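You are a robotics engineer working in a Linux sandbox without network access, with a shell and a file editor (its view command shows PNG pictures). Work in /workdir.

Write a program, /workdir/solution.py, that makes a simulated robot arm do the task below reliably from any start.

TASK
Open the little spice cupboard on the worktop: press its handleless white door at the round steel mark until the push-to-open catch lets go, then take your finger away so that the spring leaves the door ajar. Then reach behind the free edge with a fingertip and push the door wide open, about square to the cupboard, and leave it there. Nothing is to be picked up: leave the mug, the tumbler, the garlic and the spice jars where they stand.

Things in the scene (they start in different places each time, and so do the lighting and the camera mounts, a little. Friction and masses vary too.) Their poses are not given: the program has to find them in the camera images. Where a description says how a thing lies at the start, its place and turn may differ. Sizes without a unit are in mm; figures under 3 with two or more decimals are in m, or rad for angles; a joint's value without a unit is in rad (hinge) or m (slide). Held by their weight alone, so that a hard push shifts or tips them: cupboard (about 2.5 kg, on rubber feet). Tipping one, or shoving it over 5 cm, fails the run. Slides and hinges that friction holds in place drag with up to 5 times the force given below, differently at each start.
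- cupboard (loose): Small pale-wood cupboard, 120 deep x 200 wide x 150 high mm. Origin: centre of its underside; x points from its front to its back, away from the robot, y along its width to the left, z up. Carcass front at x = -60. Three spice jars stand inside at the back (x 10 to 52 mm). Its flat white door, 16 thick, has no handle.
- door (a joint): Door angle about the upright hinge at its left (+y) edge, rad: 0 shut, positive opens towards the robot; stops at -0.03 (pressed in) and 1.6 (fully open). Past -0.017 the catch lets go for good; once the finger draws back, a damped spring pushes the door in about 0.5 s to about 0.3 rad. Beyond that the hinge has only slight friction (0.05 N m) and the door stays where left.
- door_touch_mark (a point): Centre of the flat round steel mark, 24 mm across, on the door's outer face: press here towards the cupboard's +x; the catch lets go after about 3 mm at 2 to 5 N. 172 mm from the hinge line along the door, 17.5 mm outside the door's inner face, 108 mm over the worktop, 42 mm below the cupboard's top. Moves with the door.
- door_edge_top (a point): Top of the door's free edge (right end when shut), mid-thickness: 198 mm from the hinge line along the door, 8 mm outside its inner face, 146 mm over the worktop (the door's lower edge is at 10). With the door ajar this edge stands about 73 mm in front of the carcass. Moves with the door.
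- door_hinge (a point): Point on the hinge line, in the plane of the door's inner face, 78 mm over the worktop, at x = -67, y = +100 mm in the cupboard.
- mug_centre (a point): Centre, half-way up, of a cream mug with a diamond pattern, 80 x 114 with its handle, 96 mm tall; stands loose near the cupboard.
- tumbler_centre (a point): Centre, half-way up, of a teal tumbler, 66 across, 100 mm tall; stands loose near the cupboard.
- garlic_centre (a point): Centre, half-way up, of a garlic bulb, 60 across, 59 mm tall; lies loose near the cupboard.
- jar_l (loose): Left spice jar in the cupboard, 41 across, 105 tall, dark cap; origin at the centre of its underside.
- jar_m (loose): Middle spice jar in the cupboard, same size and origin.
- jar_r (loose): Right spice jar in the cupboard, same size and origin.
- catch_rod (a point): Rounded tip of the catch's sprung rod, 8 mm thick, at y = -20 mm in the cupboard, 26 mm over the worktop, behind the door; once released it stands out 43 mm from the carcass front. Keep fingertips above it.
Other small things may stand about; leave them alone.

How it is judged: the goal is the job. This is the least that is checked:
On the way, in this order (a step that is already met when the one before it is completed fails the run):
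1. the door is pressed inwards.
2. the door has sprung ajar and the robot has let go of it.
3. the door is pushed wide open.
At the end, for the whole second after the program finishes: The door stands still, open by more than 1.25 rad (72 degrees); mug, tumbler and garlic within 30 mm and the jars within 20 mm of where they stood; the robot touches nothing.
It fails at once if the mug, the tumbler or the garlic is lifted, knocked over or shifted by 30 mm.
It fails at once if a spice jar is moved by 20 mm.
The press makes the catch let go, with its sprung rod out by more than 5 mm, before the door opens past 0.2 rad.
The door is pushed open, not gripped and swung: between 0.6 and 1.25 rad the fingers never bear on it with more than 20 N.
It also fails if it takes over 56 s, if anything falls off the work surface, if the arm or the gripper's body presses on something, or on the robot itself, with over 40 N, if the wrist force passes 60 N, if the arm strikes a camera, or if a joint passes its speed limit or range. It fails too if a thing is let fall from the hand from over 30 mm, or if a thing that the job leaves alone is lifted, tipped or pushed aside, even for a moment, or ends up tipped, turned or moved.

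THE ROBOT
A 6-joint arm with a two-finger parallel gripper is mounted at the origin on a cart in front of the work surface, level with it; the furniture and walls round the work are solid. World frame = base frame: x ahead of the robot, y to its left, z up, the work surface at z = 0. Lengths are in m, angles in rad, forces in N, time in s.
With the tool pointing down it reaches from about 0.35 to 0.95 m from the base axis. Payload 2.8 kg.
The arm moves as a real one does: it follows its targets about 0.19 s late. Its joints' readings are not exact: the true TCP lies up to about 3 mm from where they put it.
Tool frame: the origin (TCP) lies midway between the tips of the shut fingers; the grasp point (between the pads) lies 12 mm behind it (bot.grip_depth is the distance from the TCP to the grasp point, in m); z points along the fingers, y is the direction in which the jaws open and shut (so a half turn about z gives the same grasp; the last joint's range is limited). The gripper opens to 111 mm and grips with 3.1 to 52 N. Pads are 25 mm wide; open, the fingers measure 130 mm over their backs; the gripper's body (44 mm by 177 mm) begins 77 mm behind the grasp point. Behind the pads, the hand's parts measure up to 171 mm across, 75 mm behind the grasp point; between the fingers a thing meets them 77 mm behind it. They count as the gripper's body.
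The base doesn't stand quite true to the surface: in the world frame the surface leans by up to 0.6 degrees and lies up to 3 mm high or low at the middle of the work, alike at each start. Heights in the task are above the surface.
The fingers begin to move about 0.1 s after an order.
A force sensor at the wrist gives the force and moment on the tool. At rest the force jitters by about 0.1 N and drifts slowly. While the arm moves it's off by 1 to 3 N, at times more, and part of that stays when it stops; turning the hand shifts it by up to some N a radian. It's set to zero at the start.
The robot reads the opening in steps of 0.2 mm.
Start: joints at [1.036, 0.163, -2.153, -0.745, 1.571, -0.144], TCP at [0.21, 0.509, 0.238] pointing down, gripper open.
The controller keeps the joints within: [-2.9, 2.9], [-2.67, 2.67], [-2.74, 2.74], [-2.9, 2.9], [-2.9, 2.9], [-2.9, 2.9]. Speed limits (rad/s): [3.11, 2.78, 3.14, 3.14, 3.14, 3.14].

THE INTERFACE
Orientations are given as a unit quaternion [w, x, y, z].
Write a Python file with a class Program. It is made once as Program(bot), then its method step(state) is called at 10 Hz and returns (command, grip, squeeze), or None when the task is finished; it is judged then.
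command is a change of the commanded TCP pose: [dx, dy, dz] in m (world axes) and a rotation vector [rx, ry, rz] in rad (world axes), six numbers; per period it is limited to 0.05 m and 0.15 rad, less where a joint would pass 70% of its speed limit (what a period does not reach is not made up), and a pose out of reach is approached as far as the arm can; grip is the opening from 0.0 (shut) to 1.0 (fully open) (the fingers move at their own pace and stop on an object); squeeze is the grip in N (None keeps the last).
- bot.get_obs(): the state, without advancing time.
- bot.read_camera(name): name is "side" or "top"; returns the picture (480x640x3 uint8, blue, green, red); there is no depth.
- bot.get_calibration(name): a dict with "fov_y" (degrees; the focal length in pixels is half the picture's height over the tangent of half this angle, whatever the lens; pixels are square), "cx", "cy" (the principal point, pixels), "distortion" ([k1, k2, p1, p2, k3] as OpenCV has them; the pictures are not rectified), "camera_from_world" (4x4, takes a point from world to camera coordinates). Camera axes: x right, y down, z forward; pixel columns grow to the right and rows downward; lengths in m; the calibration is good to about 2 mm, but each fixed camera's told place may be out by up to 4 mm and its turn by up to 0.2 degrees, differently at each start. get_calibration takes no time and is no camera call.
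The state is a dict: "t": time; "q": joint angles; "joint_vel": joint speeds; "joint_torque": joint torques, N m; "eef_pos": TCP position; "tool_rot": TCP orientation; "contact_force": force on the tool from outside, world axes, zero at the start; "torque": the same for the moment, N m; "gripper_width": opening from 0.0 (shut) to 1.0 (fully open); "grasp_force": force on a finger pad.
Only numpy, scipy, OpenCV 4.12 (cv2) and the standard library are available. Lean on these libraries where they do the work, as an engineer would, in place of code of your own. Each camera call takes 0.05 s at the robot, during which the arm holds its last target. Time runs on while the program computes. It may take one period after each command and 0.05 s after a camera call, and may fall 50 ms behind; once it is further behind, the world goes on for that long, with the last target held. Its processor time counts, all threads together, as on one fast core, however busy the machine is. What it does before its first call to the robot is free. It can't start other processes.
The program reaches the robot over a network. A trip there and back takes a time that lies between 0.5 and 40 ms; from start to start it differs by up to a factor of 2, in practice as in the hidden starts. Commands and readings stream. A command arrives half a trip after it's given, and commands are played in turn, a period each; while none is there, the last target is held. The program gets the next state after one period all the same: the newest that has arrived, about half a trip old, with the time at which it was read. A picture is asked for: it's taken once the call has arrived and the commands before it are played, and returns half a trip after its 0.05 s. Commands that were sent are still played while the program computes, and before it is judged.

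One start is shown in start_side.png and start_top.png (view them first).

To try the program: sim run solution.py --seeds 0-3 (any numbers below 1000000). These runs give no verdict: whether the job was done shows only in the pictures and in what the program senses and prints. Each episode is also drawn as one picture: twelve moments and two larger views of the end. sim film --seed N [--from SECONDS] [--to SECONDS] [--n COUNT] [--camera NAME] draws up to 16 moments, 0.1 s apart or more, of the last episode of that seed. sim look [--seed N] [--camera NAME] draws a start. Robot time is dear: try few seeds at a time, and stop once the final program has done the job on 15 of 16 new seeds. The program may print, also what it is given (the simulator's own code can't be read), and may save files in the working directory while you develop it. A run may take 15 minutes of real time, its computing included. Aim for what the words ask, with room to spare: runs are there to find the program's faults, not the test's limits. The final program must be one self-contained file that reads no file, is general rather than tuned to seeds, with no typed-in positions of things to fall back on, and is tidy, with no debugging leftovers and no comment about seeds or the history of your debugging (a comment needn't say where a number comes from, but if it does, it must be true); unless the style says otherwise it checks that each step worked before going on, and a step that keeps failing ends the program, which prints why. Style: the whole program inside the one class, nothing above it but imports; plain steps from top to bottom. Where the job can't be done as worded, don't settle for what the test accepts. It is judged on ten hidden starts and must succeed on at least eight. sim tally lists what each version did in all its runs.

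View /workdir/start_side.png

View /workdir/start_top.png

```bash
cd /workdir; ls -la; sim --help; sim run --help; sim look --help; python3 -c "import cv2,scipy,numpy;print(cv2.__version__,scipy.__version__,numpy.__version__)"; nproc
```

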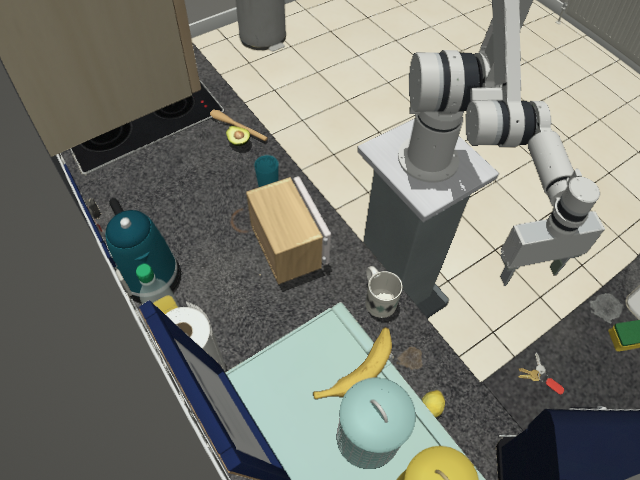

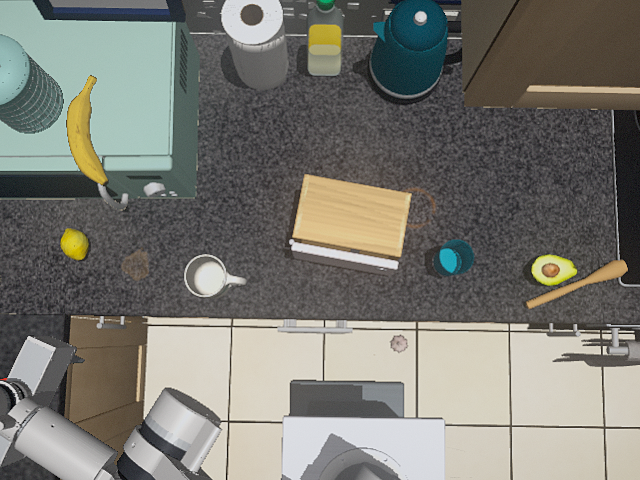

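```text
total 940
drwxr-xr-x  3 agent agent   4096 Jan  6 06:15 .
drwxr-xr-x 23 root  root    4096 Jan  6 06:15 ..
drwxr-xr-x  2 agent agent   4096 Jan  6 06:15 pics
-rw-r--r--  1 agent agent 419332 Jan  1  1970 start_side.png
-rw-r--r--  1 agent agent 527503 Jan  1  1970 start_top.png
usage: sim [-h] {run,look,film,tally} ...

positional arguments:
  {run,look,film,tally}

options:
  -h, --help            show this help message and exit
usage: sim run [-h] [--seeds SEEDS] [--film] program

positional arguments:
  program

options:
  -h, --help     show this help message and exit
  --seeds SEEDS
  --film
usage: sim look [-h] [--seed SEED] [--camera CAMERA]

options:
  -h, --help       show this help message and exit
  --seed SEED
  --camera CAMERA
4.12.0 1.16.1 2.3.5
4
```

```bash
cd /workdir; for s in 1 2 3 4 5 6; do sim look --seed $s; done; ls -la pics; sim film --help; sim tally
```

```text
picture: /workdir/pics/look_1.png
picture: /workdir/pics/look_2.png
picture: /workdir/pics/look_3.png
picture: /workdir/pics/look_4.png
picture: /workdir/pics/look_5.png
picture: /workdir/pics/look_6.png
total 2444
drwxr-xr-x 2 agent agent   4096 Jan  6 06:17 .
drwxr-xr-x 3 agent agent   4096 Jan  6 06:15 ..
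-rw-r--r-- 1 agent agent 409868 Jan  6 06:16 look_1.png
-rw-r--r-- 1 agent agent 419309 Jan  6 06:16 look_2.png
-rw-r--r-- 1 agent agent 412632 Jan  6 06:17 look_3.png
-rw-r--r-- 1 agent agent 400100 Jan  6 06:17 look_4.png
-rw-r--r-- 1 agent agent 423795 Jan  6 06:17 look_5.png
-rw-r--r-- 1 agent agent 416143 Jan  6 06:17 look_6.png
usage: sim film [-h] [--seed SEED] [--from START] [--to STOP] [--n N]
                [--camera CAMERA]

options:
  -h, --help       show this help message and exit
  --seed SEED
  --from START
  --to STOP
  --n N
  --camera CAMERA
no runs yet
```

```bash
cd /workdir; mkdir -p dev data; cat > dev/grab.py <<'E'
import numpy as np, cv2, pickle, time
class Program:
    def __init__(s,bot):
        s.bot=bot
        d={n:(bot.read_camera(n),bot.get_calibration(n)) for n in ("top","side")}
        d['obs']=bot.get_obs()
        pickle.dump(d,open('/workdir/data/g_%d.pkl'%int(time.time()*10),'wb'))
        print(d['top'][1],d['side'][1],d['obs'],[a for a in dir(bot) if a[0]!='_'])
    def step(s,st): return None
E
sim run dev/grab.py --seeds 0-1; ls data pics
python3 -c "
import cv2,numpy as np
I=[cv2.imread(f'pics/look_{i}.png') for i in range(1,7)]
print(I[0].shape)
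cv2.imwrite('m.png',np.vstack([np.hstack(I[:3]),np.hstack(I[3:])]))"
```

View /workdir/m.png

```text
seed 0: ran (1.43 s)
  peaks (forces smoothed over 0.04 s; joint_speed as a share of its limit): {'wrist_N': 0.02, 'joint_speed': 0.0}
  printed:
    {'fov_y': 37.84899874301381, 'cx': 323.00435403181876, 'cy': 238.98961171451404, 'distortion': array([-0.01173966,  0.        ,  0.        ,  0.        ,  0.        ]), 'camera_from_world': array([[ 0.00404341, -0.99998918,  0.00229836,  0.11960159],
           [-0.98994281, -0.00432779, -0.14140194,  0.49994869],
           [ 0.14141036, -0.0017035 , -0.9899496 ,  1.35615832],
           [ 0.        ,  0.        ,  0.        ,  1.        ]])} {'fov_y': 47.87842540647596, 'cx': 315.9715626583588, 'cy': 234.825610100149, 'distortion': array([-0.16135562,  0.        ,  0.        ,  0.        ,  0.        ]), 'camera_from_world': array([[-0.83675802,  0.54738093, -0.01449573,  0.34381843],
           [ 0.45573633,  0.68150147, -0.57259073, -0.21084639],
           [-0.30354638, -0.48572612, -0.8197132 ,  1.60013356],
           [ 0.        ,  0.        ,  0.        ,  1.        ]])} {'t': 0.125, 'q': array([ 1.0355823 ,  0.16307812, -2.15385287, -0.74451996,  1.57079771,
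           -0.14438912]), 'joint_vel': array([-0.00091473,  0.00078181, -0.00199006,  0.00085076, -0.00147349,
            0.00051284]), 'joint_torque': array([ 2.07934445e-01, -2.29746225e+01,  2.30201845e+01, -4.35584644e+00,
            1.37566642e-02, -1.18083208e-03]), 'eef_pos': array([0.20928575, 0.50813072, 0.2378326 ]), 'tool_rot': array([ 3.47343920e-04,  8.30948358e-01,  5.56348968e-01, -7.28815122e-04]), 'contact_force': array([ 0.06522334, -0.08079167,  0.09093211]), 'torque': array([-0.00193158,  0.01376169, -0.00807677]), 'grasp_force': 0.0, 'gripper_width': 0.9998377793799567} ['PlanningError', 'get_calibration', 'get_obs', 'grip_depth', 'read_camera']
seed 1: ran (1.42 s)
  peaks (forces smoothed over 0.04 s; joint_speed as a share of its limit): {'wrist_N': 0.02, 'joint_speed': 0.0}
  printed:
    {'fov_y': 37.84899874301381, 'cx': 323.00435403181876, 'cy': 238.98961171451404, 'distortion': array([-0.01173966,  0.        ,  0.        ,  0.        ,  0.        ]), 'camera_from_world': array([[-0.01933609, -0.99979627,  0.00579155,  0.11033516],
           [-0.99296429,  0.01852646, -0.11695591,  0.46562186],
           [ 0.11682478, -0.00801227, -0.99312022,  1.36564994],
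           [ 0.        ,  0.        ,  0.        ,  1.        ]])} {'fov_y': 47.87842540647596, 'cx': 315.9715626583588, 'cy': 234.825610100149, 'distortion': array([-0.16135562,  0.        ,  0.        ,  0.        ,  0.        ]), 'camera_from_world': array([[-0.83128659,  0.55569129, -0.01303063,  0.34302977],
           [ 0.46288298,  0.67909049, -0.56971524, -0.21711359],
           [-0.30773682, -0.4796283 , -0.82173886,  1.62855287],
           [ 0.        ,  0.        ,  0.        ,  1.        ]])} {'t': 0.1167, 'q': array([ 1.0356099 ,  0.16309547, -2.15386032, -0.74451944,  1.57077555,
           -0.14435911]), 'joint_vel': array([-0.00219549,  0.00399648,  0.00053539,  0.00041221,  0.00054503,
           -0.00201939]), 'joint_torque': array([ 2.04256639e-01, -2.29637555e+01,  2.29663718e+01, -4.35236985e+00,
            1.44198995e-02,  1.14323827e-03]), 'eef_pos': array([0.20927377, 0.50812987, 0.2378195 ]), 'tool_rot': array([ 3.62814260e-04,  8.30949016e-01,  5.56347966e-01, -7.35447681e-04]), 'contact_force': array([ 0.22943836, -0.0016258 , -0.07564995]), 'torque': array([ 0.00402349,  0.01636404, -0.00183485]), 'grasp_force': 0.0, 'gripper_width': 0.9998377793799567} ['PlanningError', 'get_calibration', 'get_obs', 'grip_depth', 'read_camera']
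2 run
data:
g_17992162837.pkl
g_17992162863.pkl

pics:
look_1.png
look_2.png
look_3.png
look_4.png
look_5.png
look_6.png
(480, 640, 3)
```

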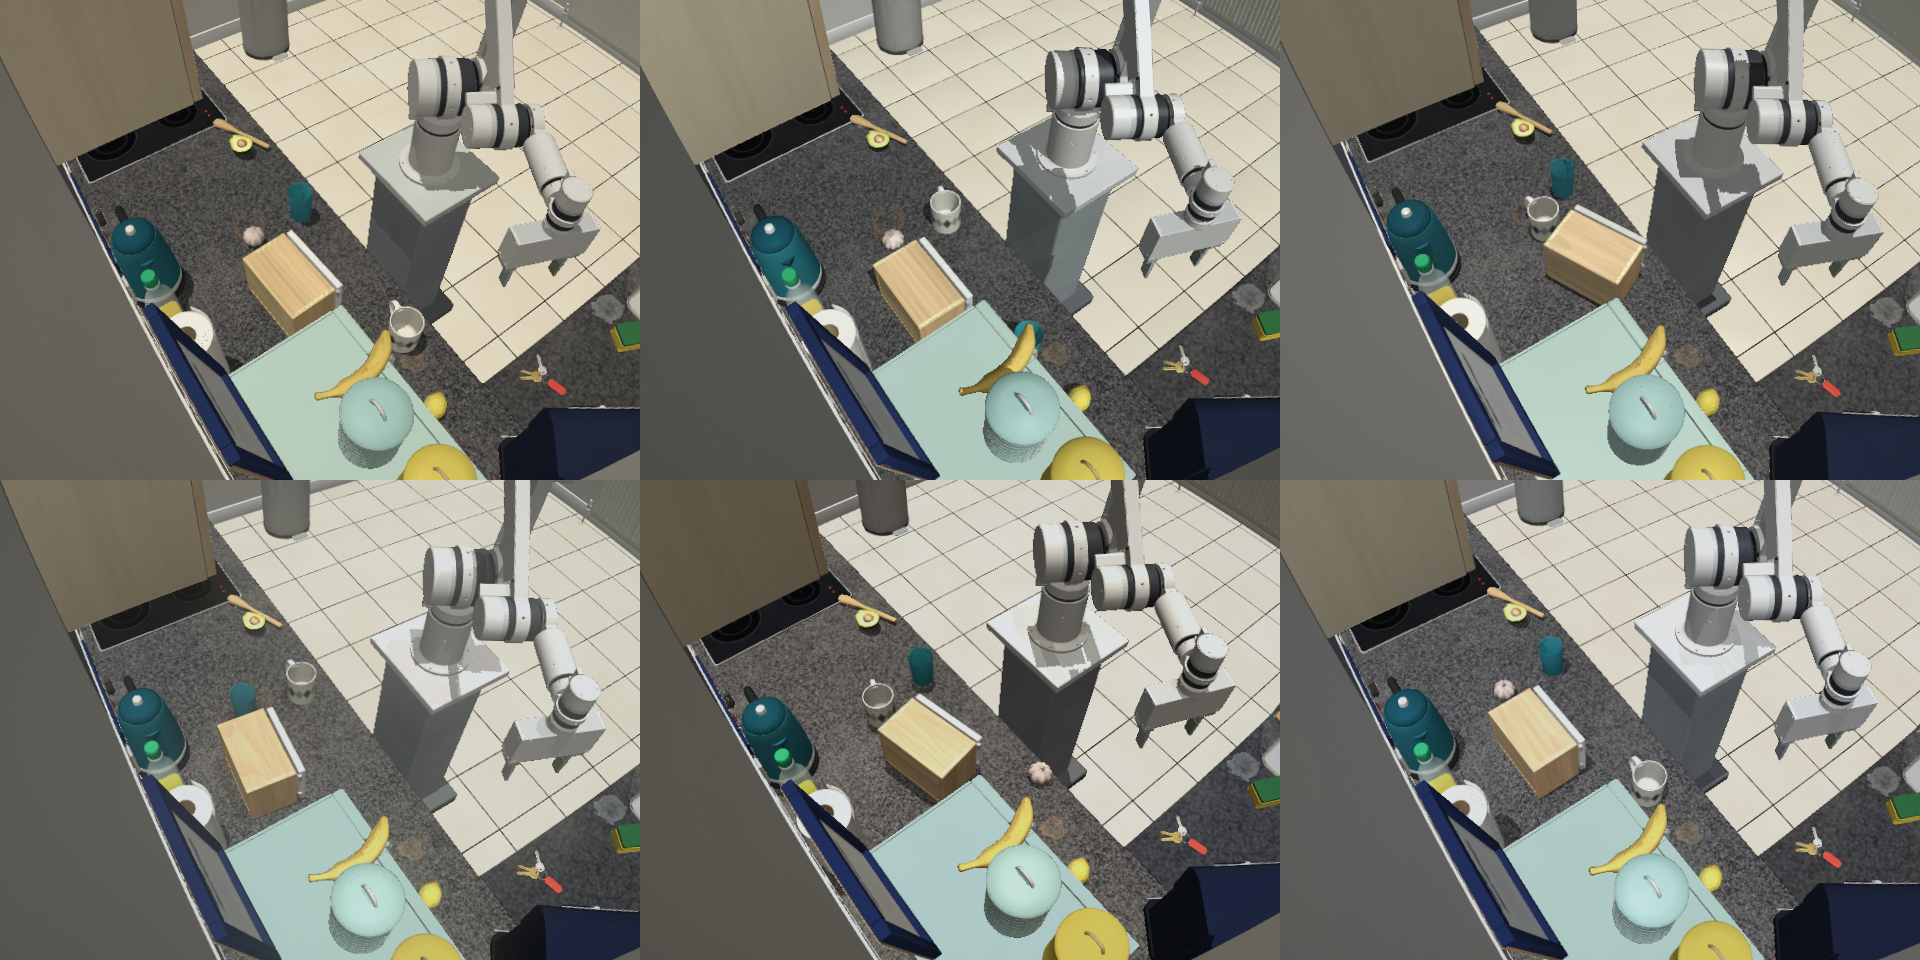

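```bash
cd /workdir; for s in $(seq 0 11); do sim look --seed $s --camera top; done; ls pics
```

```text
picture: /workdir/pics/look_7.png
picture: /workdir/pics/look_8.png
picture: /workdir/pics/look_9.png
picture: /workdir/pics/look_10.png
picture: /workdir/pics/look_11.png
picture: /workdir/pics/look_12.png
picture: /workdir/pics/look_13.png
picture: /workdir/pics/look_14.png
picture: /workdir/pics/look_15.png
picture: /workdir/pics/look_16.png
picture: /workdir/pics/look_17.png
picture: /workdir/pics/look_18.png
look_1.png
look_10.png
look_11.png
look_12.png
look_13.png
look_14.png
look_15.png
look_16.png
look_17.png
look_18.png
look_2.png
look_3.png
look_4.png
look_5.png
look_6.png
look_7.png
look_8.png
look_9.png
```

```bash
cd /workdir; python3 -c "
import cv2,numpy as np
I=[cv2.imread(f'pics/look_{i}.png') for i in range(7,19)]
cv2.imwrite('m.png',np.vstack([np.hstack(I[k:k+3]) for k in (0,3,6,9)]))
cv2.imwrite('z.png',np.hstack([cv2.resize(I[k][140:320,230:450],None,fx=4,fy=4,interpolation=cv2.INTER_CUBIC) for k in (0,3)]))"
```

View /workdir/m.png

View /workdir/z.png

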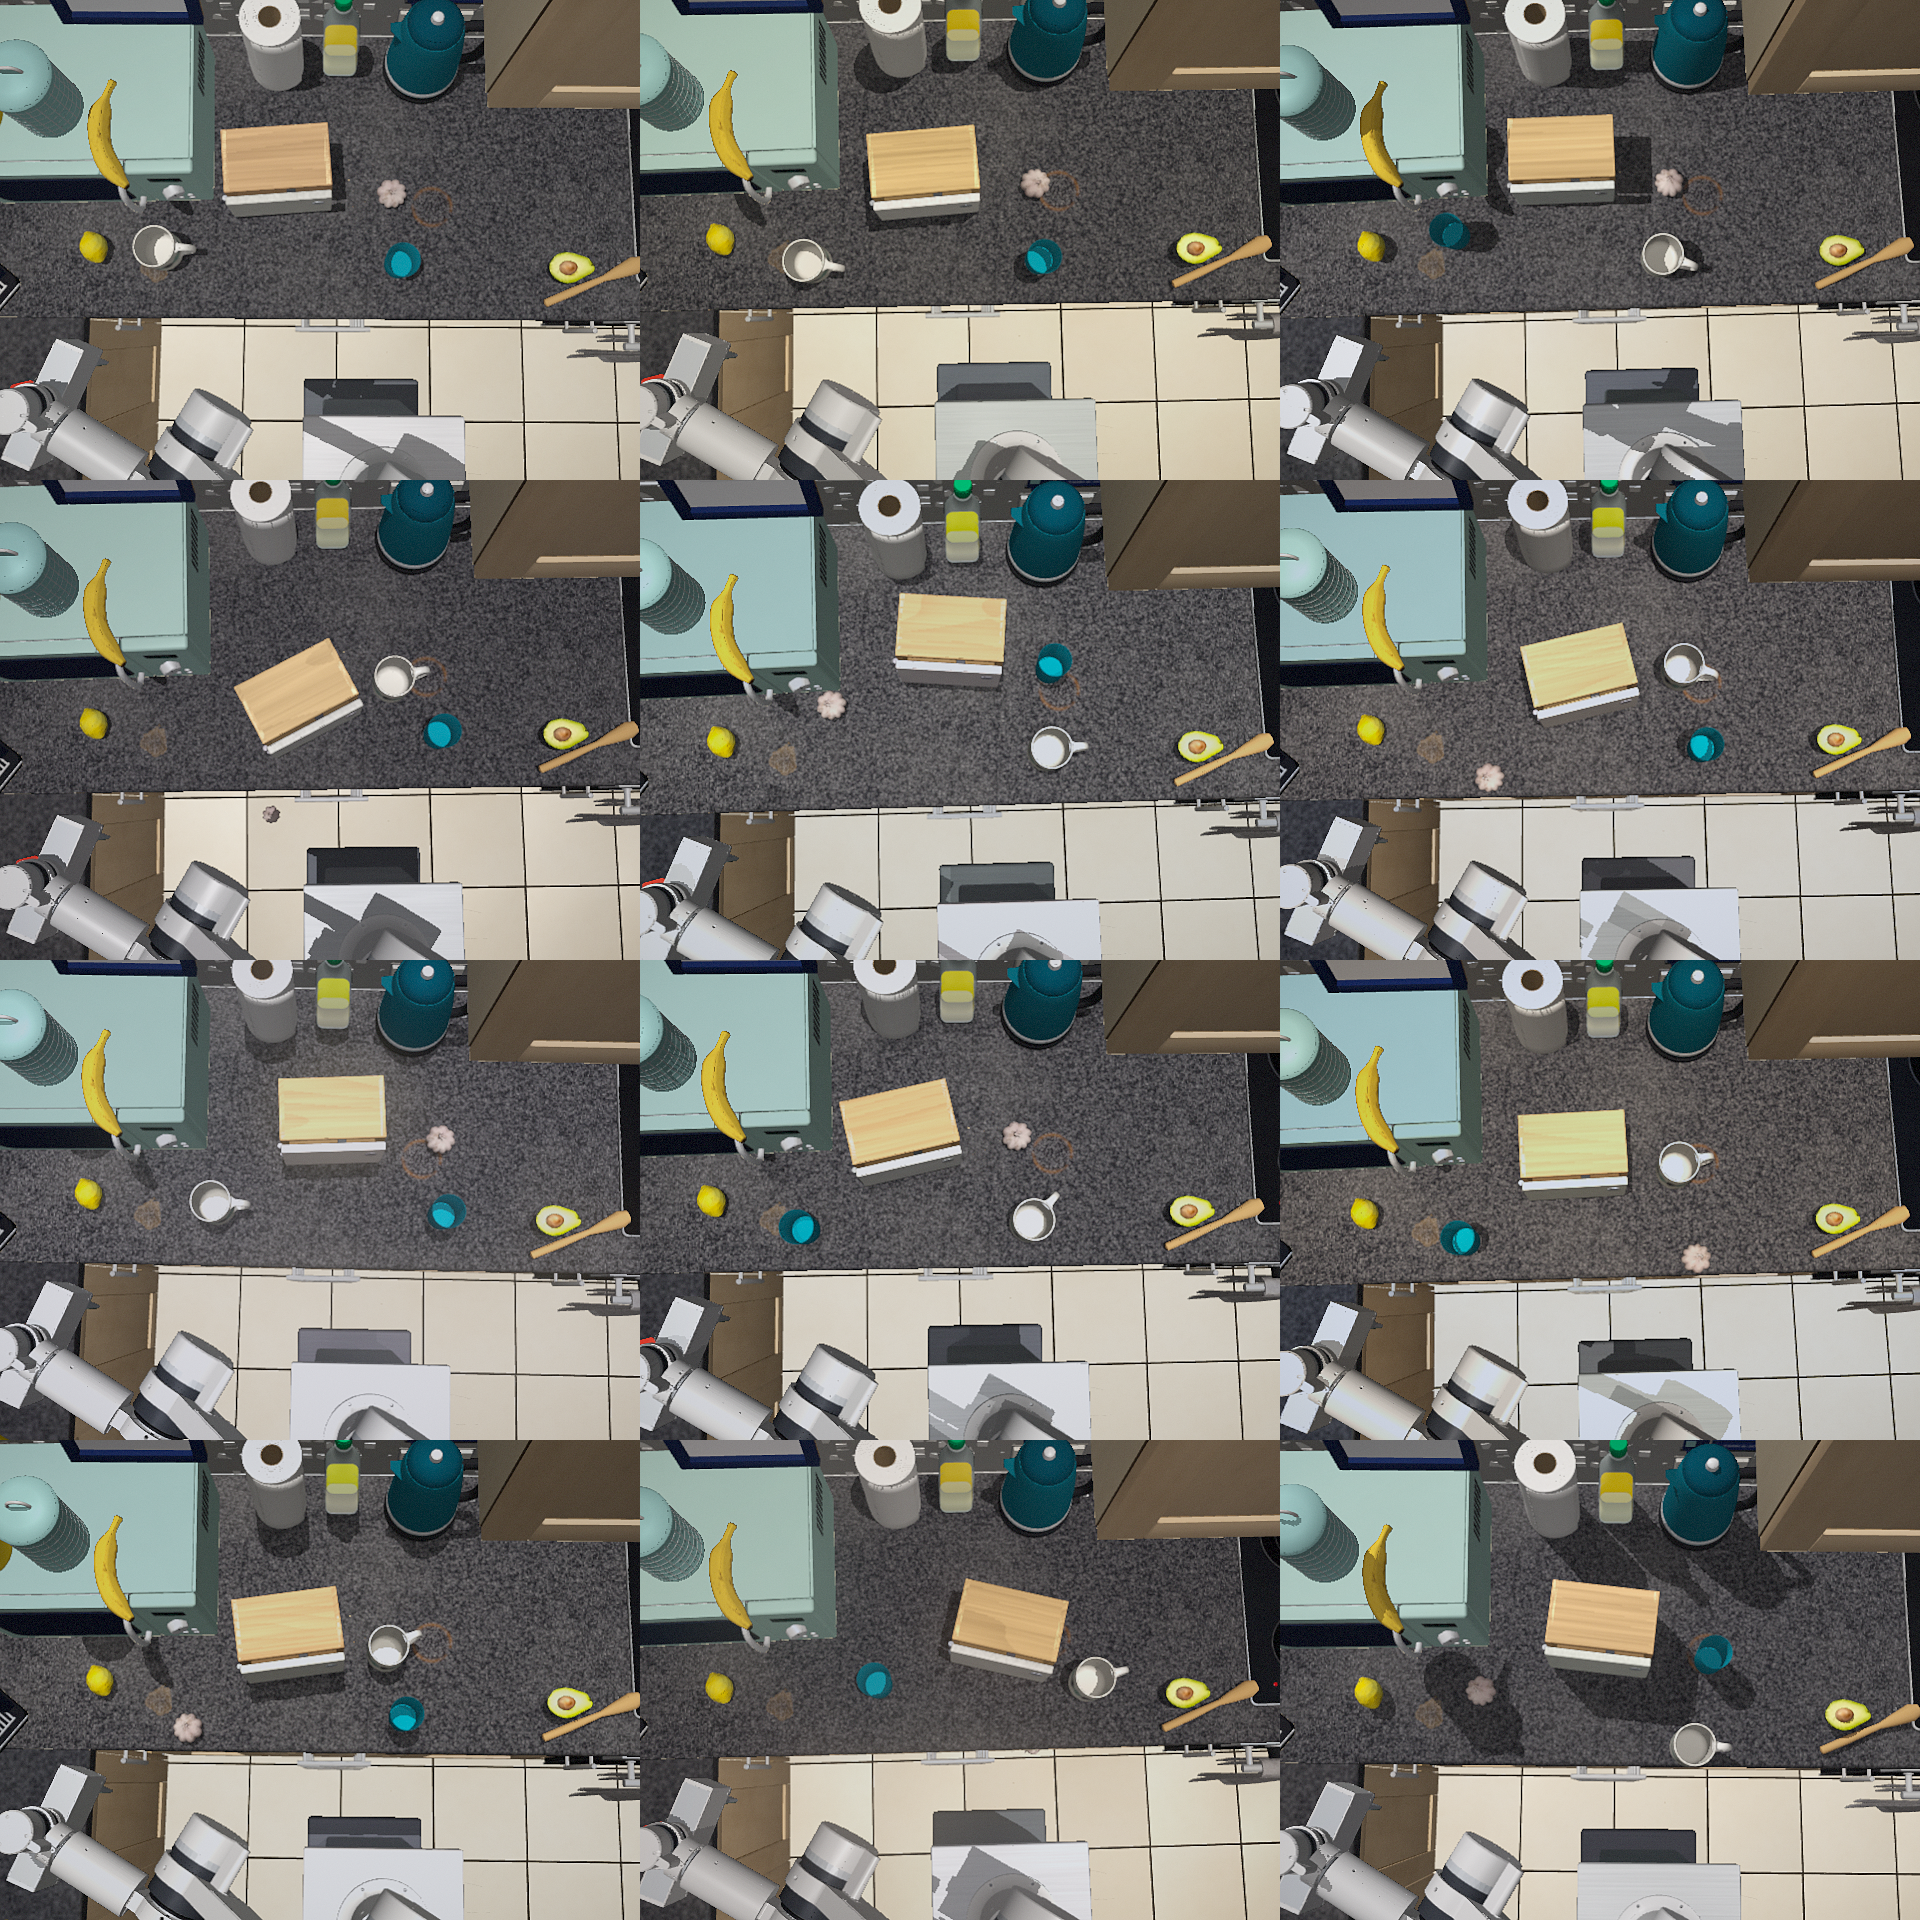

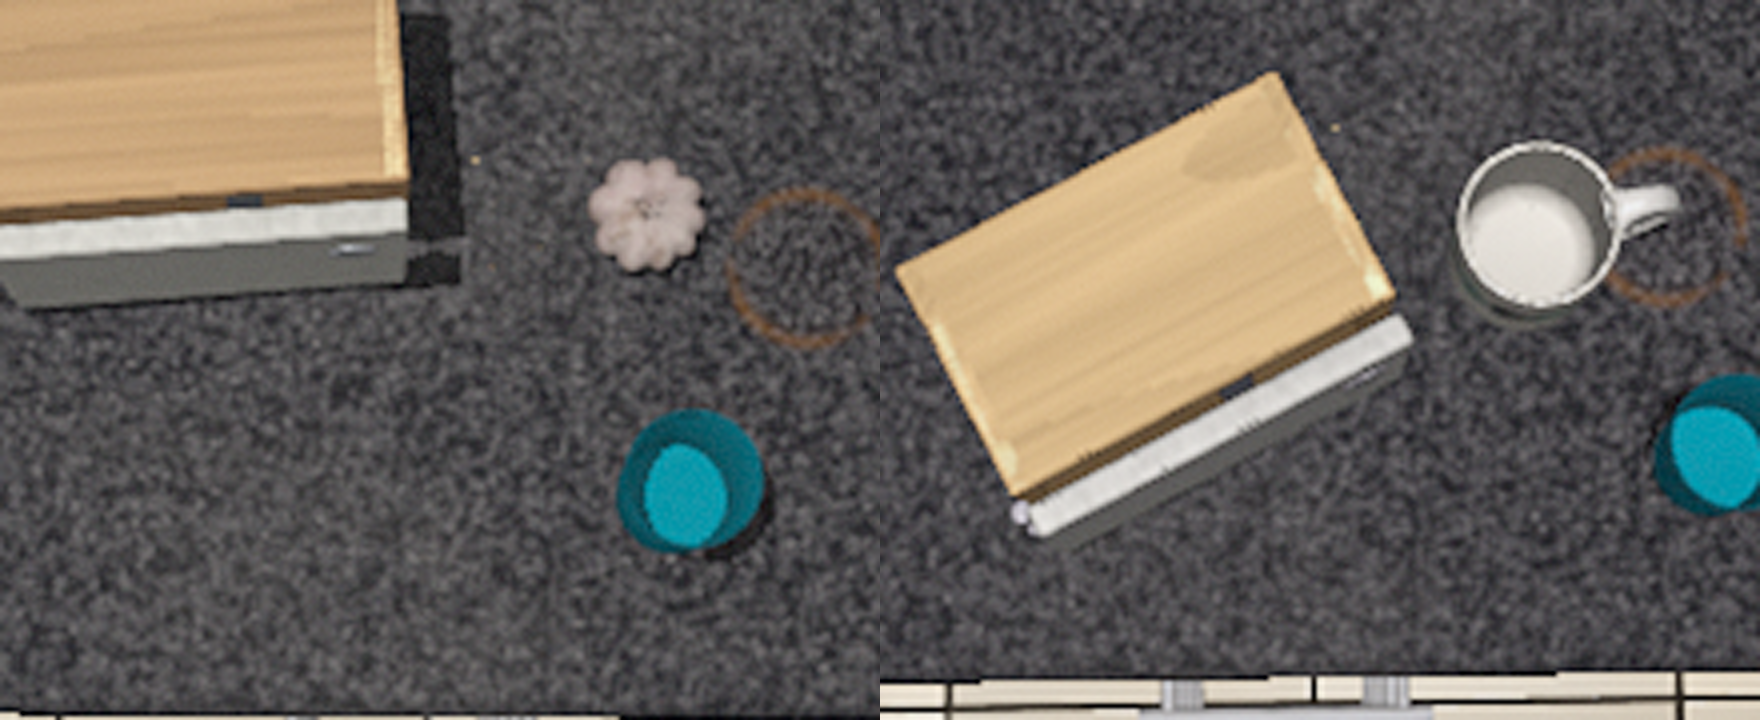

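```bash
cd /workdir; cat > dev/kin.py <<'E'
import numpy as np, cv2, pickle
from scipy.spatial.transform import Rotation as R
class Program:
    def __init__(s,bot):
        s.bot=bot; s.log=[]; s.im=[]; s.g=s.run()
    def go(s,p,r,T):
        n=int(T*10); dp=np.array(p)-s.p; dr=(r*s.r.inv()).as_rotvec()
        u=np.linspace(0,1,n+1); u=u*u*(3-2*u)
        for d in np.diff(u): yield np.r_[dp*d,dr*d]
        s.p=np.array(p); s.r=r
        for i in range(6): yield np.zeros(6)
        print(p,s.st['eef_pos'].round(4),s.st['q'].round(2),s.st['contact_force'].round(2))
        s.im.append((s.st,{n:(s.bot.read_camera(n),s.bot.get_calibration(n)) for n in('top','side')}))
    def run(s):
        s.p=s.st['eef_pos'].copy(); s.r=R.from_quat(s.st['tool_rot'],scalar_first=True)
        o=lambda yaw,t,roll=0:R.from_euler('ZYX',[yaw,-t,np.pi+roll])
        yield from s.go([.38,.25,.26],o(0.3,0),2)
        yield from s.go([.45,.0,.24],o(0,.5),2)
        yield from s.go([.45,.0,.3],o(0,0,.6),2)
        yield from s.go([.36,.15,.24],o(-1,-.2,-.2),2)
        pickle.dump((s.log,s.im),open('/workdir/data/kin.pkl','wb'))
    def step(s,st):
        s.st=st; s.log.append(st)
        c=next(s.g,None)
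        return None if c is None else (c,0.,20.)
E
sim run dev/kin.py --seeds 4
cat > dev/fit.py <<'E'
import pickle,numpy as np,cv2
from scipy.spatial.transform import Rotation as R
L,im=pickle.load(open('data/kin.pkl','rb'))
A=[];b=[]
for s in L:
    q=s['q'];Rz=R.from_euler('z',q[0]).as_matrix();Rt=R.from_quat(s['tool_rot'],scalar_first=True).as_matrix()
    Y=lambda a:Rz@R.from_euler('y',a).as_matrix()
    cols=[[0,0,1],Rz[:,1],Rz[:,0]]
    for a in (q[1],q[1]-q[2],q[1]-q[2]+q[3]): cols+=[Y(a)[:,2],Y(a)[:,0]]
    cols+=[Rt[:,2]]
    A.append(np.array(cols).T);b.append(s['eef_pos'])
A=np.vstack(A);b=np.hstack(b);x=np.linalg.lstsq(A,b,rcond=None)[0];print(x.round(4),abs(A@x-b).max())
cv2.imwrite('m.png',np.vstack([np.hstack([i[1][n][0] for i in im]) for n in('top','side')]))
E
python3 dev/fit.py
```

View /workdir/m.png

```text
seed 4: ran (12.22 s)
  peaks (forces smoothed over 0.04 s; joint_speed as a share of its limit): {'wrist_N': 0.65, 'joint_speed': 0.42}
  printed:
    [0.38, 0.25, 0.26] [0.3796 0.2504 0.26  ] [ 0.41 -0.11 -2.35 -0.68  1.57  0.11] [-0.27  0.72  0.13]
    [0.45, 0.0, 0.24] [0.4679 0.0021 0.2495] [-0.22  0.26 -2.74 -1.91  1.67 -0.19] [0.27 0.54 0.22]
    [0.45, 0.0, 0.3] [0.4676 0.0021 0.3089] [-0.43 -0.11 -2.12 -0.15  2.1  -0.51] [ 0.7   0.53 -0.38]
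    [0.36, 0.15, 0.24] [0.3779 0.1518 0.2491] [ 0.13 -0.14 -2.24 -0.27  1.67  1.1 ] [ 0.28  0.3  -0.18]
seed 4 drawn, picture: /workdir/pics/film_3_4.png
1 run
[ 0.2974  0.0791 -0.      0.4161  0.      0.3506 -0.      0.2192 -0.
  0.2319] 5.551115123125783e-16
```

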